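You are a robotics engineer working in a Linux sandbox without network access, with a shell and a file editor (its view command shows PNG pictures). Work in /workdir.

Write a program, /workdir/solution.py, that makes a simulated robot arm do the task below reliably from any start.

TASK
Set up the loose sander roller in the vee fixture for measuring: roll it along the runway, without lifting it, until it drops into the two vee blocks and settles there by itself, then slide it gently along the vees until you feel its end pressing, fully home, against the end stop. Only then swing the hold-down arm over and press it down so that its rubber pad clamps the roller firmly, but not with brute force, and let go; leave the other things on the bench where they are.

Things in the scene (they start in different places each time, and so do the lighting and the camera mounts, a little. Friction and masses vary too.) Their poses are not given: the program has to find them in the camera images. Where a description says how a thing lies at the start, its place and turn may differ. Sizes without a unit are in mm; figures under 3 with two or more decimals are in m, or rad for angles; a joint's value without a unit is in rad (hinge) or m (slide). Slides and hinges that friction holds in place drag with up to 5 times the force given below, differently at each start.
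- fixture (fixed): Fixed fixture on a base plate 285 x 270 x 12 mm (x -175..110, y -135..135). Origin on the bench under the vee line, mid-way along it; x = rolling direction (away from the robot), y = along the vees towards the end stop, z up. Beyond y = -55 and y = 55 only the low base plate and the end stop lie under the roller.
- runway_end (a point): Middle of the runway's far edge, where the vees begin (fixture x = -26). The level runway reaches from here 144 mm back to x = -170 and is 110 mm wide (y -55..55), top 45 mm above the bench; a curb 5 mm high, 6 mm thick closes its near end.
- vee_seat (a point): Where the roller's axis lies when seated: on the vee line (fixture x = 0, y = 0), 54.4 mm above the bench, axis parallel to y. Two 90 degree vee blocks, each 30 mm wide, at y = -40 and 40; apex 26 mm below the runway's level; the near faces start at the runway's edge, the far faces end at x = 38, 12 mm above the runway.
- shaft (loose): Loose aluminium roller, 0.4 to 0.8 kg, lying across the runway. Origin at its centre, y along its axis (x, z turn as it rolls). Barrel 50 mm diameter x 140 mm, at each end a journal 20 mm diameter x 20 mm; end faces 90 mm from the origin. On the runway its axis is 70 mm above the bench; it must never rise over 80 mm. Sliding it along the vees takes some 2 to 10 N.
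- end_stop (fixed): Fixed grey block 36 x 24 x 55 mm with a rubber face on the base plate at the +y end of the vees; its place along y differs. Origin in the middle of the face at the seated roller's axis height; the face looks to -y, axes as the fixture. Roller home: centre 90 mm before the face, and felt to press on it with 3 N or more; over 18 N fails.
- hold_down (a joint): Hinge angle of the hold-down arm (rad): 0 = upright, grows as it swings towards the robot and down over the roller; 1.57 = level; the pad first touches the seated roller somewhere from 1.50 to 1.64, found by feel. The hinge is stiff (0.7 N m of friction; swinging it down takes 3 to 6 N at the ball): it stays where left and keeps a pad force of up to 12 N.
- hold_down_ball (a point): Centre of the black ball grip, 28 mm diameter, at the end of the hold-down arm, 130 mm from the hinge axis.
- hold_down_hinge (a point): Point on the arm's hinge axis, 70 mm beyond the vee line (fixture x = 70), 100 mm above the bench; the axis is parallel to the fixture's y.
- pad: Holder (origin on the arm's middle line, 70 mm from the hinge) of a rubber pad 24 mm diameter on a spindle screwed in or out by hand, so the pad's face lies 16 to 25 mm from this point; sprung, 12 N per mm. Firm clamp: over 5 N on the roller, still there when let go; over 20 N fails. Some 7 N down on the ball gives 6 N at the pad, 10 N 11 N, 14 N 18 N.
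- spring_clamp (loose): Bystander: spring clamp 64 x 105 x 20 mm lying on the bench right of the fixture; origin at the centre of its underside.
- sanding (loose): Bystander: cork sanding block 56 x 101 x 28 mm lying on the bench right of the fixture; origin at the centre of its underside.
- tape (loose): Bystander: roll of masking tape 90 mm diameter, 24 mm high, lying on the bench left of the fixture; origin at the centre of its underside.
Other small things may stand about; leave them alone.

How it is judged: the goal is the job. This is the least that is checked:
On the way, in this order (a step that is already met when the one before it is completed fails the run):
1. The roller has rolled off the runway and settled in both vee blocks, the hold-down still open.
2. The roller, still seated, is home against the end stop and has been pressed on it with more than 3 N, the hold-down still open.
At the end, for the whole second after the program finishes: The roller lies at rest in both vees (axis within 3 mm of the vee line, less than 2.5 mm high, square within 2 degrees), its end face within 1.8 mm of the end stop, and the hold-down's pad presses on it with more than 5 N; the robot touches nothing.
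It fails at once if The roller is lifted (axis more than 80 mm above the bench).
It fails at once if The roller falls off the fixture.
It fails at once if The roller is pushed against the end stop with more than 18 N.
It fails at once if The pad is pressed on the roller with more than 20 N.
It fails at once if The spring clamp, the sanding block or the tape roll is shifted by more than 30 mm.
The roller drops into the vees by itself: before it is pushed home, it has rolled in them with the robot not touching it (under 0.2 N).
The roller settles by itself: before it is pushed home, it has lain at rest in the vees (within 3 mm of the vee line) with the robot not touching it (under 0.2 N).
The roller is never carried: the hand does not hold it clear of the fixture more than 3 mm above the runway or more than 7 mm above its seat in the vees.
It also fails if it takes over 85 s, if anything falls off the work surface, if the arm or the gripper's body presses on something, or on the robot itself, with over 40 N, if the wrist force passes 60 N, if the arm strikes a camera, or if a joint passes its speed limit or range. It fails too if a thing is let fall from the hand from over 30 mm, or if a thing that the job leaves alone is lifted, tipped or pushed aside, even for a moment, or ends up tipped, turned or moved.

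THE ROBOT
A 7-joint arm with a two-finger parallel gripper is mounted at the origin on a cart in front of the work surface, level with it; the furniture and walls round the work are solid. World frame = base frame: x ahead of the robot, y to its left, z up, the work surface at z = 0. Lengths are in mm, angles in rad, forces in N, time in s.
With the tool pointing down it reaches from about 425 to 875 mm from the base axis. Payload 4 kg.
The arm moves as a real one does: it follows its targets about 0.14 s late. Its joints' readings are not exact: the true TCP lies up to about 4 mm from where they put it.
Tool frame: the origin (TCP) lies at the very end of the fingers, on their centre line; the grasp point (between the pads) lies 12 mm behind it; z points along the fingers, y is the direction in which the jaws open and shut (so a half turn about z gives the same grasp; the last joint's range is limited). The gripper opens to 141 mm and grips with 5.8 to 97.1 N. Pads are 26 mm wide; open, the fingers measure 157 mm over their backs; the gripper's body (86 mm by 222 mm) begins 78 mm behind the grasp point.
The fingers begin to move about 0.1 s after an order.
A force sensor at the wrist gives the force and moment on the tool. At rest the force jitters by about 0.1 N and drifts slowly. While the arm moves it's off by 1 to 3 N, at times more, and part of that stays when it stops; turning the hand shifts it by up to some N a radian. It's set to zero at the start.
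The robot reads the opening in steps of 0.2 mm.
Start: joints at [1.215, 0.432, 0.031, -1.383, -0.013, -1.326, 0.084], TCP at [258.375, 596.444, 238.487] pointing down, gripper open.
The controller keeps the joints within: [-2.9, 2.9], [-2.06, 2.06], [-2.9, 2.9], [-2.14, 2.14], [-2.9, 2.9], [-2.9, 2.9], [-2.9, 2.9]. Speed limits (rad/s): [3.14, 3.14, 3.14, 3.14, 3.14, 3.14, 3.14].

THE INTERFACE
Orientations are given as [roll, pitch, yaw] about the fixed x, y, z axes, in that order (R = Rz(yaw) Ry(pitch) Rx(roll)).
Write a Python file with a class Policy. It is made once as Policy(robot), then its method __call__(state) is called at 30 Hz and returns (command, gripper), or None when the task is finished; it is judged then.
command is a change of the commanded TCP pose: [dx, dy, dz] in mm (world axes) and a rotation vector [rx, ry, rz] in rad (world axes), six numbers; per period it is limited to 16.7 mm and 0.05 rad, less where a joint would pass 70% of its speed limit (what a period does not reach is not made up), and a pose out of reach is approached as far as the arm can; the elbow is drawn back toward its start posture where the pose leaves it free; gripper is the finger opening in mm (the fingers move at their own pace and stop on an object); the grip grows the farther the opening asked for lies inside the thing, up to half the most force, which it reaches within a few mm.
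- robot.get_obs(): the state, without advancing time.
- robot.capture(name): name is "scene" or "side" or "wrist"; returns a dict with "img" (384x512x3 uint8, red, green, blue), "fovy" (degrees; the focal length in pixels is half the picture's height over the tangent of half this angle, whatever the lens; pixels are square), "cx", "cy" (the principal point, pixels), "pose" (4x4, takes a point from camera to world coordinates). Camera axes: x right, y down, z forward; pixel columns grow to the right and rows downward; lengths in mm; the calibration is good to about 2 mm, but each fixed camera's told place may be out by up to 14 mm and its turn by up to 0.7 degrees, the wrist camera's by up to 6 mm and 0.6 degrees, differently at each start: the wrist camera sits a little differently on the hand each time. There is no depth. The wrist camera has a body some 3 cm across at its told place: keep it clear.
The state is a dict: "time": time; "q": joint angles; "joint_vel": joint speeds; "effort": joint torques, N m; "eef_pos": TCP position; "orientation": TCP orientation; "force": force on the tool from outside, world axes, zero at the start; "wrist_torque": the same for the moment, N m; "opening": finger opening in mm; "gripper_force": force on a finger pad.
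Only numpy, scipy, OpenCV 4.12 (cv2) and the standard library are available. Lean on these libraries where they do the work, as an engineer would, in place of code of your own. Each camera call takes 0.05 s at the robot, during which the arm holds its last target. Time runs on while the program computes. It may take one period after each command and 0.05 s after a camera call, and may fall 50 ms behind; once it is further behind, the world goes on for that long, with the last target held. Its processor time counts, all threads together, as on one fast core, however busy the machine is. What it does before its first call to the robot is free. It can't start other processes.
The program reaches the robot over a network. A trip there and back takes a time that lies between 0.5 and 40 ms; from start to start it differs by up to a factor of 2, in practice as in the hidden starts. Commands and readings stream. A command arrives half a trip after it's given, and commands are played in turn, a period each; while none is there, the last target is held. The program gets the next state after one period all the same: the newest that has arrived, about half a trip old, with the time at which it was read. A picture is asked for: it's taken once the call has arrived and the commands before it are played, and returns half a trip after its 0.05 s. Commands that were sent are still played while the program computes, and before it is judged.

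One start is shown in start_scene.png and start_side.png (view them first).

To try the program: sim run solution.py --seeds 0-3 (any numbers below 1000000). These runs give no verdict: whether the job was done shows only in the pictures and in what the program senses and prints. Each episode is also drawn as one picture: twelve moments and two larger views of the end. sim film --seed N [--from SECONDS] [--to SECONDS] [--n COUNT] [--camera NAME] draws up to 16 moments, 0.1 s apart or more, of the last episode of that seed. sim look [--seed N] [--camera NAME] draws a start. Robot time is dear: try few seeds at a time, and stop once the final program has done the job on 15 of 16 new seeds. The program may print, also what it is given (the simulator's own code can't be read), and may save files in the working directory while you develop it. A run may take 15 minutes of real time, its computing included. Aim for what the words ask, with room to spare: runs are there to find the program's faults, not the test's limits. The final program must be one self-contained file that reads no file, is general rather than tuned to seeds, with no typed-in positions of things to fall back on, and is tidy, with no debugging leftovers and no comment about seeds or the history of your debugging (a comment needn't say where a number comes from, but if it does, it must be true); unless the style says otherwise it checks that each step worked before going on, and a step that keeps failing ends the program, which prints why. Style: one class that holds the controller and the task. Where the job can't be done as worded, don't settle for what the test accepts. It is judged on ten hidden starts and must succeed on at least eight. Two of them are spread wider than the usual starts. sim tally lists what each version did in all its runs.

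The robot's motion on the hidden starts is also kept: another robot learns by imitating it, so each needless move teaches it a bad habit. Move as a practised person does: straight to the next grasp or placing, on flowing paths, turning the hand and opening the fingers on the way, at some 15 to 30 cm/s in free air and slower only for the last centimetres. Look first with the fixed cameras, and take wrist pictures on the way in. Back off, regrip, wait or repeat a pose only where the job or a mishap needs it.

View /workdir/start_scene.png

View /workdir/start_side.png

```bash
cd /workdir; ls -la; sim --help; sim run --help; sim look --help; sim film --help; nproc; python3 -c "import scipy, cv2, numpy; print(scipy.__version__, cv2.__version__, numpy.__version__)"; pip list 2>/dev/null
```

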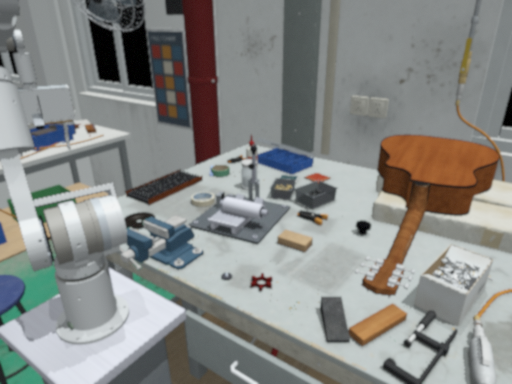

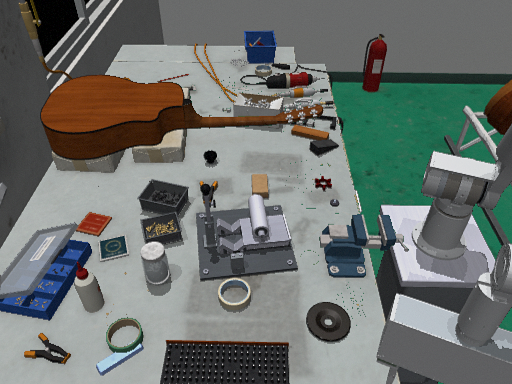

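```text
total 588
drwxr-xr-x  3 agent agent   4096 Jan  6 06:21 .
drwxr-xr-x 23 root  root    4096 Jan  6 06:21 ..
drwxr-xr-x  2 agent agent   4096 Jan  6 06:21 pics
-rw-r--r--  1 agent agent 257817 Jan  1  1970 start_scene.png
-rw-r--r--  1 agent agent 329402 Jan  1  1970 start_side.png
usage: sim [-h] {run,look,film,tally} ...

positional arguments:
  {run,look,film,tally}

options:
  -h, --help            show this help message and exit
usage: sim run [-h] [--seeds SEEDS] [--film] program

positional arguments:
  program

options:
  -h, --help     show this help message and exit
  --seeds SEEDS
  --film
usage: sim look [-h] [--seed SEED] [--camera CAMERA]

options:
  -h, --help       show this help message and exit
  --seed SEED
  --camera CAMERA
usage: sim film [-h] [--seed SEED] [--from START] [--to STOP] [--n N]
                [--camera CAMERA]

options:
  -h, --help       show this help message and exit
  --seed SEED
  --from START
  --to STOP
  --n N
  --camera CAMERA
4
1.16.1 4.12.0 2.3.5
```

```bash
cd /workdir; ls pics; sim look --seed 1; sim look --seed 2 --camera side; sim look --seed 2 --camera wrist; sim tally; ls pics; python3 -c "import matplotlib" ; python3 -c "import PIL"
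```

```text
picture: /workdir/pics/look_1.png
picture: /workdir/pics/look_2.png
picture: /workdir/pics/look_3.png
no runs yet
look_1.png
look_2.png
look_3.png
Traceback (most recent call last):
  File "<string>", line 1, in <module>
    import matplotlib
ModuleNotFoundError: No module named 'matplotlib'
```

View /workdir/pics/look_1.png

View /workdir/pics/look_2.png

View /workdir/pics/look_3.png

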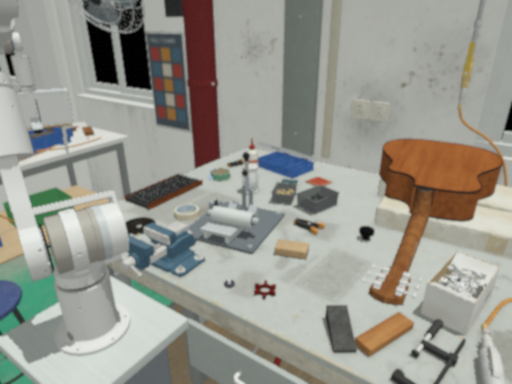

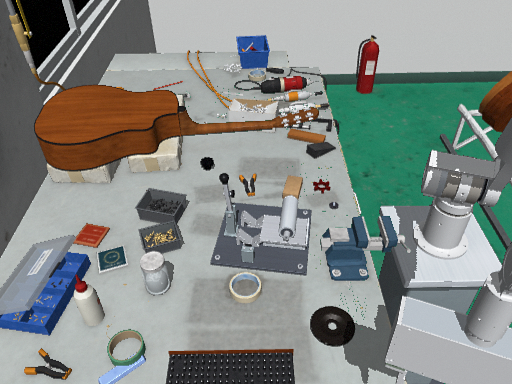

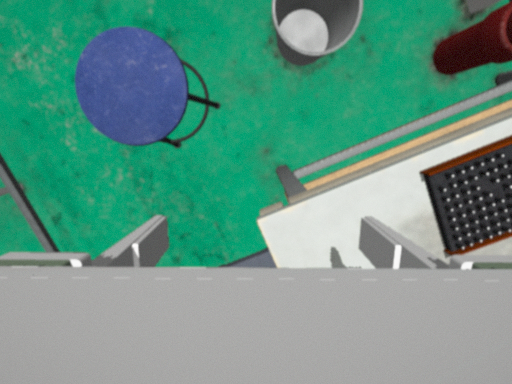

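```bash
cd /workdir; mkdir -p dev data; cat > dev/probe0.py <<'E'
import numpy as np, pickle, time, os
class Policy:
    def __init__(s, robot):
        s.r=robot
    def __call__(s, st):
        d={n:s.r.capture(n) for n in ("scene","side","wrist")}
        d['st']=st
        k=len([f for f in os.listdir('/workdir/data') if f.startswith('p0_')])
        tag="%d_%d"%(time.time()*1000%1e8, os.getpid())
        pickle.dump(d,open('/workdir/data/p0_%s.pkl'%tag,'wb'))
        np.set_printoptions(precision=3,suppress=True)
        print(tag)
        print(st)
        for n in ("scene","side","wrist"):
            print(n,{k:v for k,v in d[n].items() if k!='img'})
        return None
E
sim run dev/probe0.py --seeds 0-3; ls data
```

```text
seed 0: ran (1.52 s)
  peaks (forces smoothed over 0.04 s; joint_speed as a share of its limit): {'wrist_N': 0.04, 'joint_speed': 0.0}
  printed:
    16595177_953
    {'time': 0.0, 'q': array([ 1.213,  0.433,  0.034, -1.383, -0.01 , -1.327,  0.086]), 'joint_vel': array([-0.001, -0.001, -0.001,  0.001,  0.   ,  0.001, -0.   ]), 'effort': array([ -0.253, -44.175,  -1.858,  18.85 ,  -1.208,  -0.129,   0.007]), 'eef_pos': array([256.593, 596.799, 238.103]), 'orientation': array([-3.137,  0.002,  1.161]), 'force': array([0., 0., 0.]), 'wrist_torque': array([-0.004, -0.002, -0.006]), 'gripper_force': 0.0, 'opening': 140.42}
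    scene {'fovy': 53.764427517814795, 'cx': 258.3415005354155, 'cy': 193.18724852933326, 'pose': array([[   0.556,   -0.361,    0.749, -356.346],
           [  -0.83 ,   -0.202,    0.519, -732.155],
           [  -0.036,   -0.91 ,   -0.412,  655.726],
           [   0.   ,    0.   ,    0.   ,    1.   ]])}
    side {'fovy': 47.456817788488756, 'cx': 253.58429407553797, 'cy': 187.31993295487794, 'pose': array([[ -1.   ,   0.003,   0.003, 554.288],
           [ -0.   ,   0.638,  -0.77 , 931.292],
           [ -0.004,  -0.77 ,  -0.638, 991.49 ],
           [  0.   ,   0.   ,   0.   ,   1.   ]])}
    wrist {'fovy': 68.15897002394856, 'cx': 254.40464236810018, 'cy': 193.80114581068466, 'pose': array([[  0.917,  -0.388,  -0.092, 279.304],
           [ -0.398,  -0.895,  -0.199, 659.735],
           [ -0.006,   0.219,  -0.976, 434.046],
           [  0.   ,   0.   ,   0.   ,   1.   ]])}
seed 1: ran (1.52 s)
  peaks (forces smoothed over 0.04 s; joint_speed as a share of its limit): {'wrist_N': 0.04, 'joint_speed': 0.0}
  printed:
    16593442_955
    {'time': 0.0, 'q': array([ 1.213,  0.433,  0.034, -1.383, -0.01 , -1.327,  0.086]), 'joint_vel': array([-0.001, -0.   ,  0.001,  0.001,  0.001,  0.001,  0.   ]), 'effort': array([ -0.252, -44.167,  -1.855,  18.859,  -1.201,  -0.127,   0.007]), 'eef_pos': array([256.597, 596.807, 238.081]), 'orientation': array([-3.137,  0.002,  1.161]), 'force': array([0., 0., 0.]), 'wrist_torque': array([ 0.005, -0.013,  0.004]), 'gripper_force': 0.0, 'opening': 140.42}
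    scene {'fovy': 53.764427517814795, 'cx': 258.3415005354155, 'cy': 193.18724852933326, 'pose': array([[   0.568,   -0.339,    0.75 , -336.714],
           [  -0.823,   -0.227,    0.52 , -711.434],
           [  -0.006,   -0.913,   -0.408,  650.734],
           [   0.   ,    0.   ,    0.   ,    1.   ]])}
    side {'fovy': 47.456817788488756, 'cx': 253.58429407553797, 'cy': 187.31993295487794, 'pose': array([[  -1.   ,    0.015,   -0.013,  572.093],
           [   0.019,    0.645,   -0.764,  935.452],
           [  -0.003,   -0.764,   -0.645, 1015.654],
           [   0.   ,    0.   ,    0.   ,    1.   ]])}
    wrist {'fovy': 68.15897002394856, 'cx': 254.40464236810018, 'cy': 193.80114581068466, 'pose': array([[  0.917,  -0.388,  -0.092, 279.296],
           [ -0.398,  -0.895,  -0.199, 659.74 ],
           [ -0.006,   0.219,  -0.976, 434.048],
           [  0.   ,   0.   ,   0.   ,   1.   ]])}
seed 2: ran (1.52 s)
  peaks (forces smoothed over 0.04 s; joint_speed as a share of its limit): {'wrist_N': 0.04, 'joint_speed': 0.0}
  printed:
    16592973_956
    {'time': 0.0, 'q': array([ 1.213,  0.433,  0.034, -1.383, -0.01 , -1.327,  0.086]), 'joint_vel': array([ 0.   , -0.   ,  0.   ,  0.   ,  0.   ,  0.001, -0.   ]), 'effort': array([ -0.253, -44.174,  -1.866,  18.85 ,  -1.206,  -0.129,  -0.001]), 'eef_pos': array([256.585, 596.832, 238.09 ]), 'orientation': array([-3.137,  0.002,  1.161]), 'force': array([0., 0., 0.]), 'wrist_torque': array([ 0.001,  0.007, -0.004]), 'gripper_force': 0.0, 'opening': 140.42}
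    scene {'fovy': 53.764427517814795, 'cx': 258.3415005354155, 'cy': 193.18724852933326, 'pose': array([[   0.568,   -0.342,    0.749, -363.575],
           [  -0.823,   -0.233,    0.518, -726.009],
           [  -0.002,   -0.91 ,   -0.414,  656.387],
           [   0.   ,    0.   ,    0.   ,    1.   ]])}
    side {'fovy': 47.456817788488756, 'cx': 253.58429407553797, 'cy': 187.31993295487794, 'pose': array([[  -1.   ,    0.022,    0.011,  579.386],
           [   0.005,    0.653,   -0.757,  935.328],
           [  -0.024,   -0.757,   -0.653, 1012.156],
           [   0.   ,    0.   ,    0.   ,    1.   ]])}
    wrist {'fovy': 68.15897002394856, 'cx': 254.40464236810018, 'cy': 193.80114581068466, 'pose': array([[  0.917,  -0.388,  -0.092, 279.304],
           [ -0.398,  -0.895,  -0.199, 659.733],
           [ -0.006,   0.219,  -0.976, 434.051],
           [  0.   ,   0.   ,   0.   ,   1.   ]])}
seed 3: ran (1.56 s)
  peaks (forces smoothed over 0.04 s; joint_speed as a share of its limit): {'wrist_N': 0.04, 'joint_speed': 0.0}
  printed:
    16595206_959
    {'time': 0.0, 'q': array([ 1.213,  0.433,  0.034, -1.383, -0.01 , -1.327,  0.086]), 'joint_vel': array([ 0.   ,  0.   , -0.   ,  0.001,  0.   , -0.   , -0.   ]), 'effort': array([ -0.246, -44.171,  -1.862,  18.843,  -1.206,  -0.125,   0.008]), 'eef_pos': array([256.588, 596.814, 238.09 ]), 'orientation': array([-3.137,  0.002,  1.161]), 'force': array([0., 0., 0.]), 'wrist_torque': array([-0.004, -0.005, -0.008]), 'gripper_force': 0.0, 'opening': 140.42}
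    scene {'fovy': 53.764427517814795, 'cx': 258.3415005354155, 'cy': 193.18724852933326, 'pose': array([[   0.591,   -0.317,    0.742, -351.419],
           [  -0.806,   -0.263,    0.53 , -712.527],
           [   0.027,   -0.911,   -0.411,  661.23 ],
           [   0.   ,    0.   ,    0.   ,    1.   ]])}
    side {'fovy': 47.456817788488756, 'cx': 253.58429407553797, 'cy': 187.31993295487794, 'pose': array([[  -0.999,   -0.037,    0.015,  553.723],
           [  -0.035,    0.649,   -0.76 ,  936.443],
           [   0.018,   -0.76 ,   -0.65 , 1010.25 ],
           [   0.   ,    0.   ,    0.   ,    1.   ]])}
    wrist {'fovy': 68.15897002394856, 'cx': 254.40464236810018, 'cy': 193.80114581068466, 'pose': array([[  0.917,  -0.388,  -0.092, 279.3  ],
           [ -0.398,  -0.895,  -0.199, 659.74 ],
           [ -0.006,   0.219,  -0.976, 434.051],
           [  0.   ,   0.   ,   0.   ,   1.   ]])}
4 run
p0_16592973_956.pkl
p0_16593442_955.pkl
p0_16595177_953.pkl
p0_16595206_959.pkl
```

```bash
cd /workdir; mv data/p0_16595177_953.pkl data/s0.pkl; mv data/p0_16593442_955.pkl data/s1.pkl; mv data/p0_16592973_956.pkl data/s2.pkl; mv data/p0_16595206_959.pkl data/s3.pkl
cat > dev/crop.py <<'E'
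import pickle,cv2,numpy as np
for n,(x0,y0,w,h) in dict(side=(175,155,150,150),scene=(165,125,150,150)).items():
    t=[]
    for s in range(4):
        d=pickle.load(open(f'data/s{s}.pkl','rb'))
        t.append(cv2.resize(d[n]['img'][y0:y0+h,x0:x0+w,::-1],None,fx=5,fy=5,interpolation=cv2.INTER_CUBIC))
    cv2.imwrite(f'pics/c_{n}.png',np.vstack([np.hstack(t[:2]),np.hstack(t[2:])]))
E
python3 dev/crop.py
```

View /workdir/pics/c_side.png

View /workdir/pics/c_scene.png

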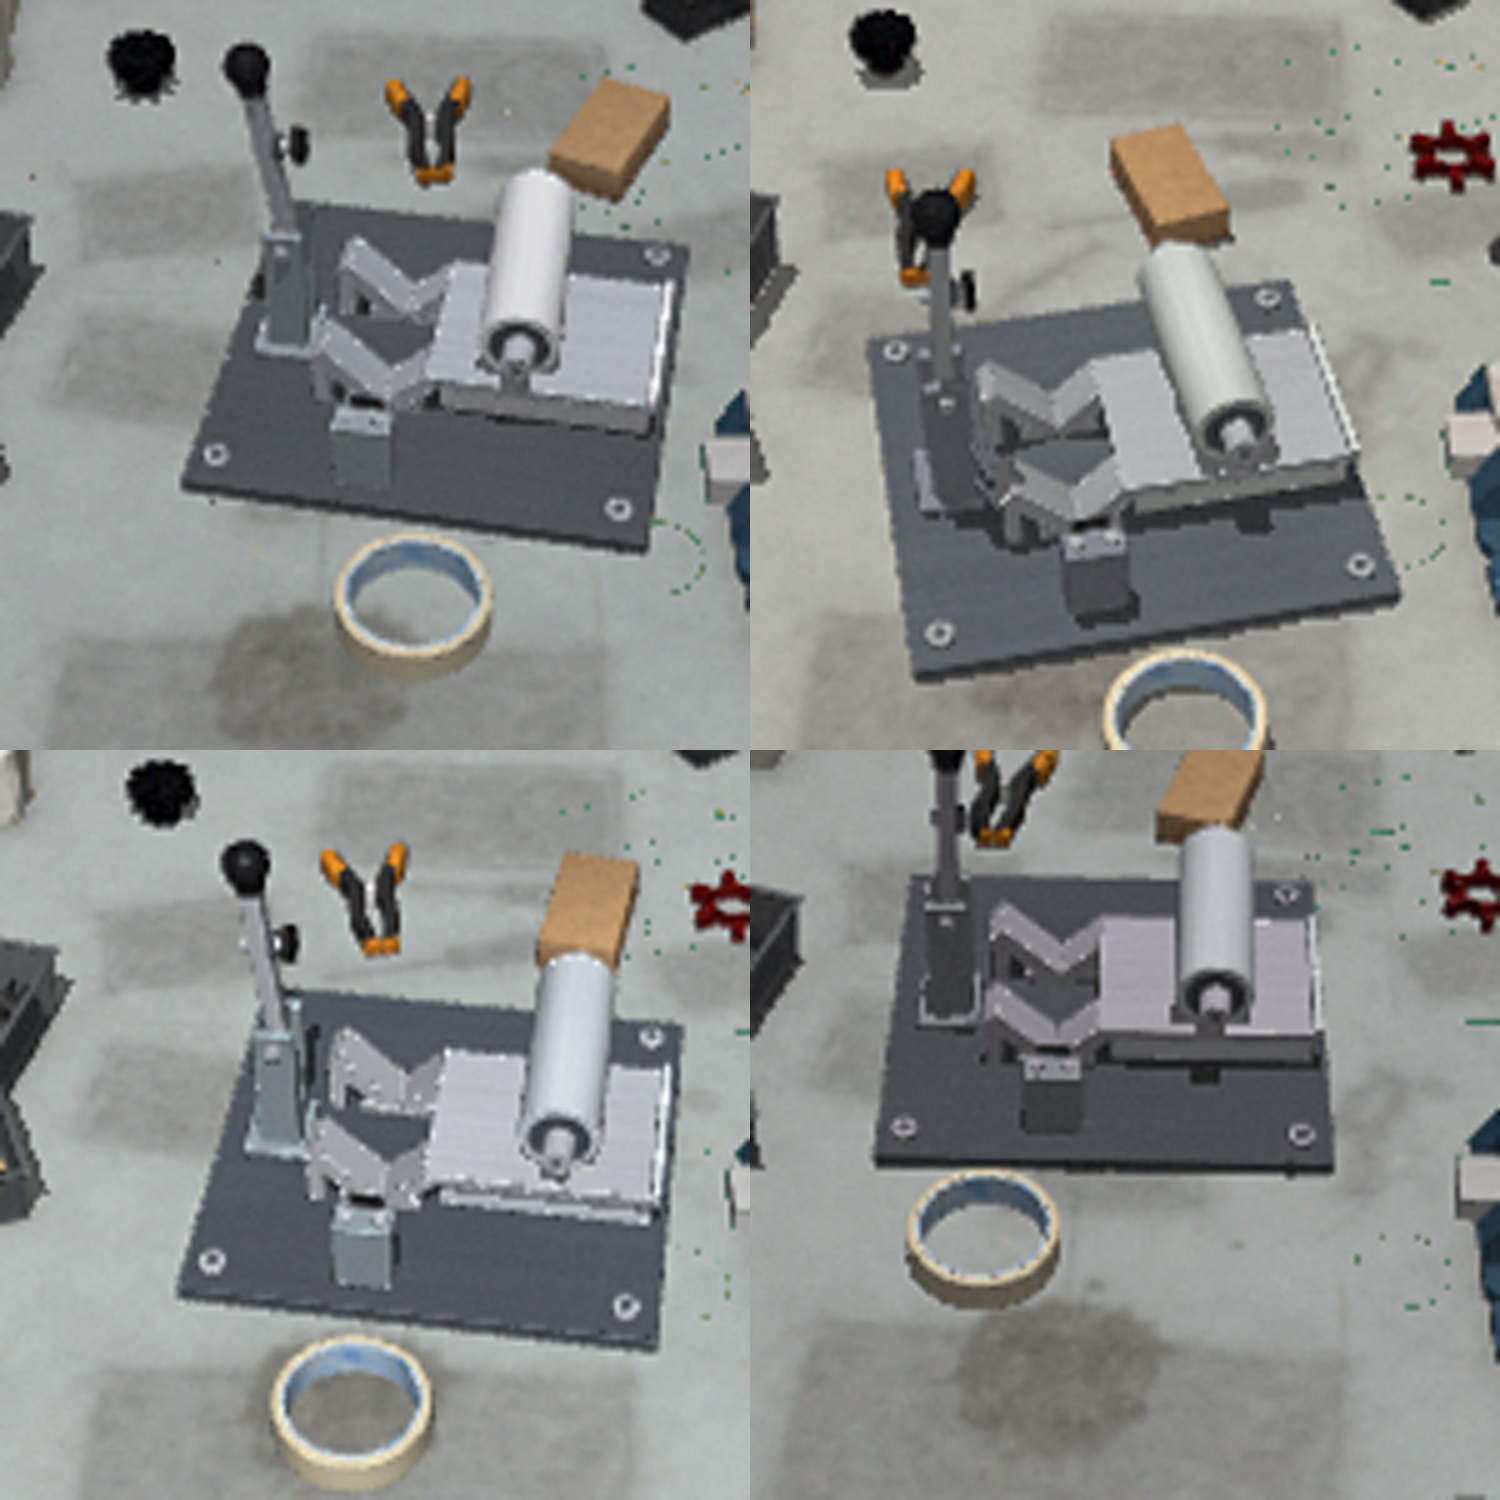

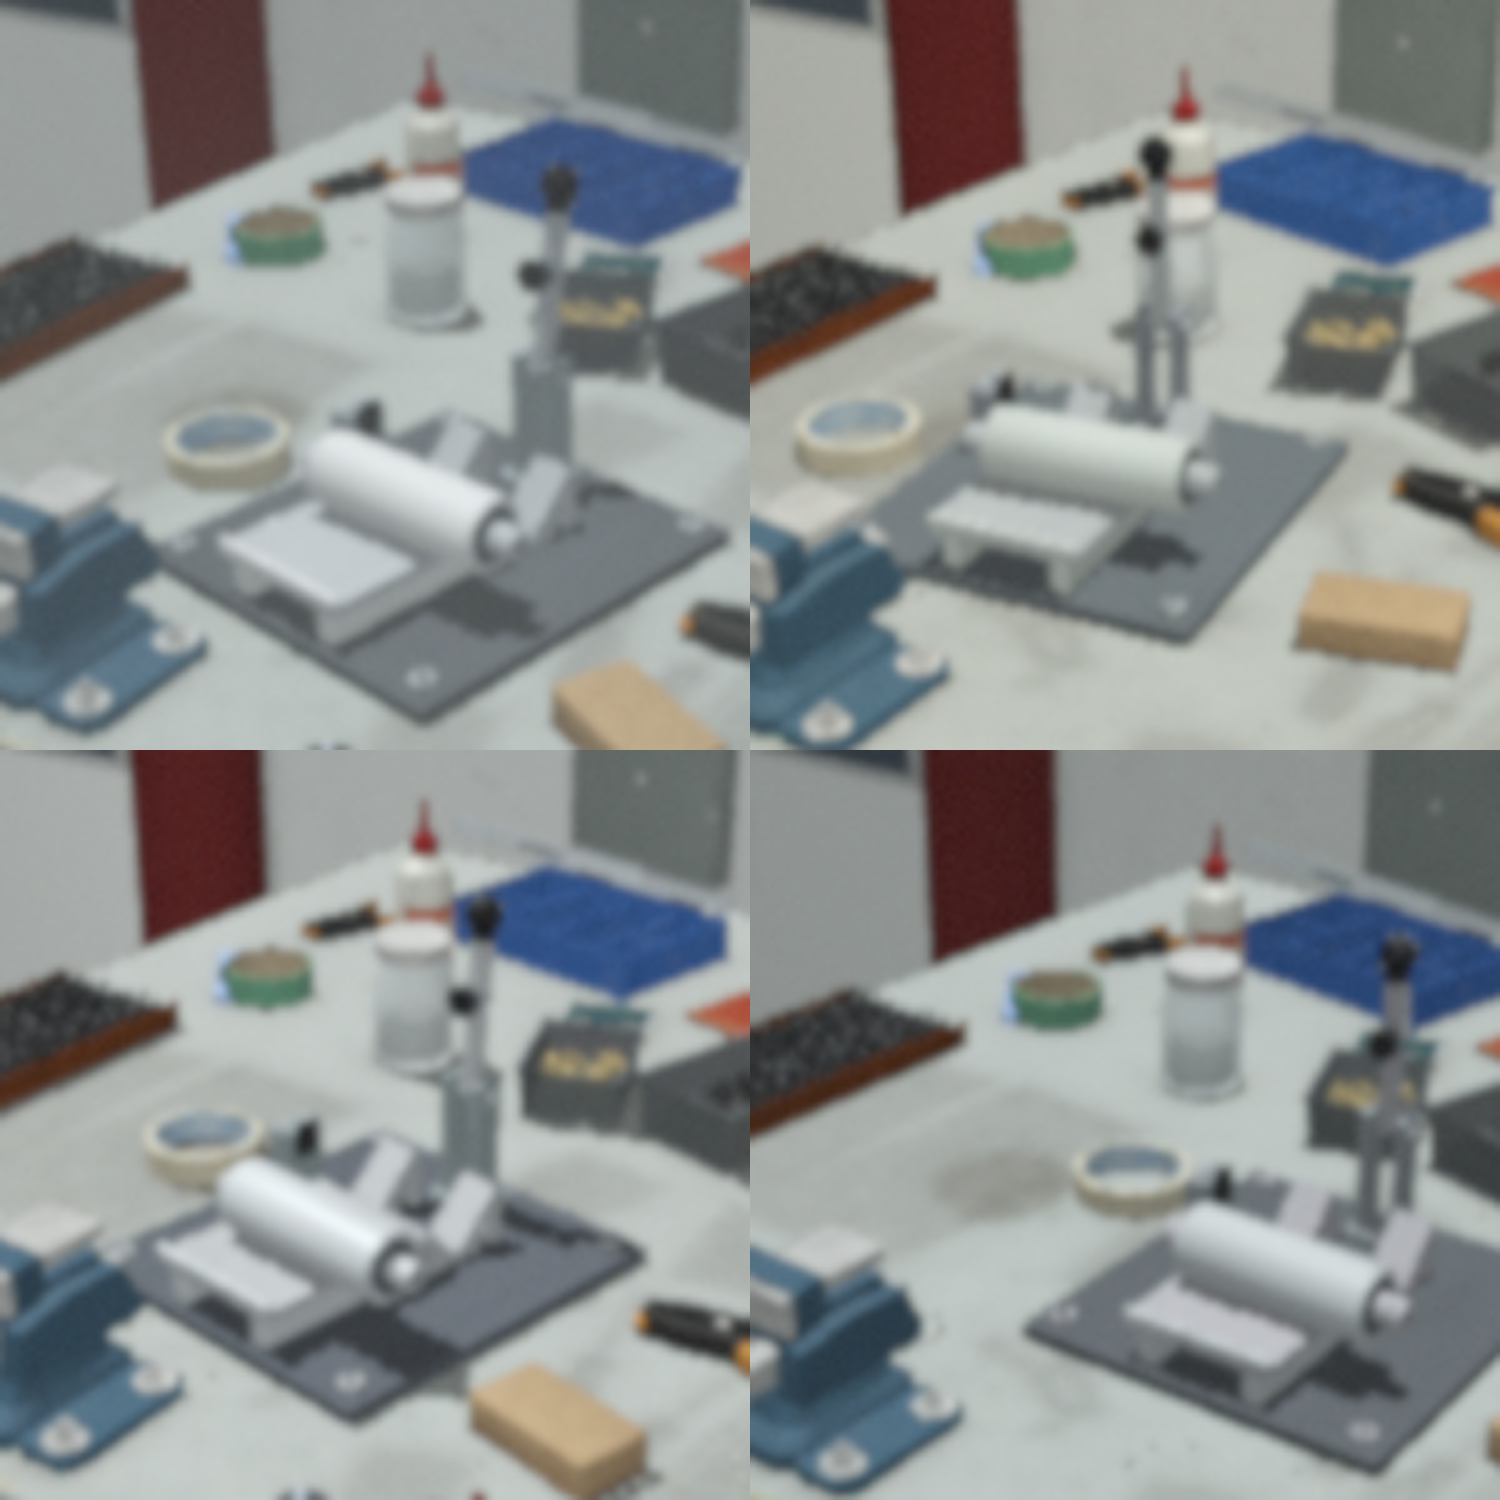

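```bash
cd /workdir; cat > dev/rect.py <<'E'
import pickle,cv2,numpy as np
def K(c):
    f=192/np.tan(np.radians(c['fovy'])/2); return np.array([[f,0,c['cx']],[0,f,c['cy']],[0,0,1]])
def rect(c,z,x0,y0,n,res):
    P=K(c)@np.linalg.inv(c['pose'])[:3]
    H=P@np.array([[res,0,x0],[0,-res,y0],[0,0,z],[0,0,1]])
    return cv2.warpPerspective(c['img'],H,n,flags=cv2.INTER_CUBIC|cv2.WARP_INVERSE_MAP)
if __name__=='__main__':
    t=[]
    for s in range(4):
        d=pickle.load(open(f'data/s{s}.pkl','rb'))
        t.append(rect(d['side'],12,250,400,(700,700),1)[:,:,::-1])
    cv2.imwrite(f'pics/c.png',np.vstack([np.hstack(t[:2]),np.hstack(t[2:])]))
E
python3 dev/rect.py
```

View /workdir/pics/c.png

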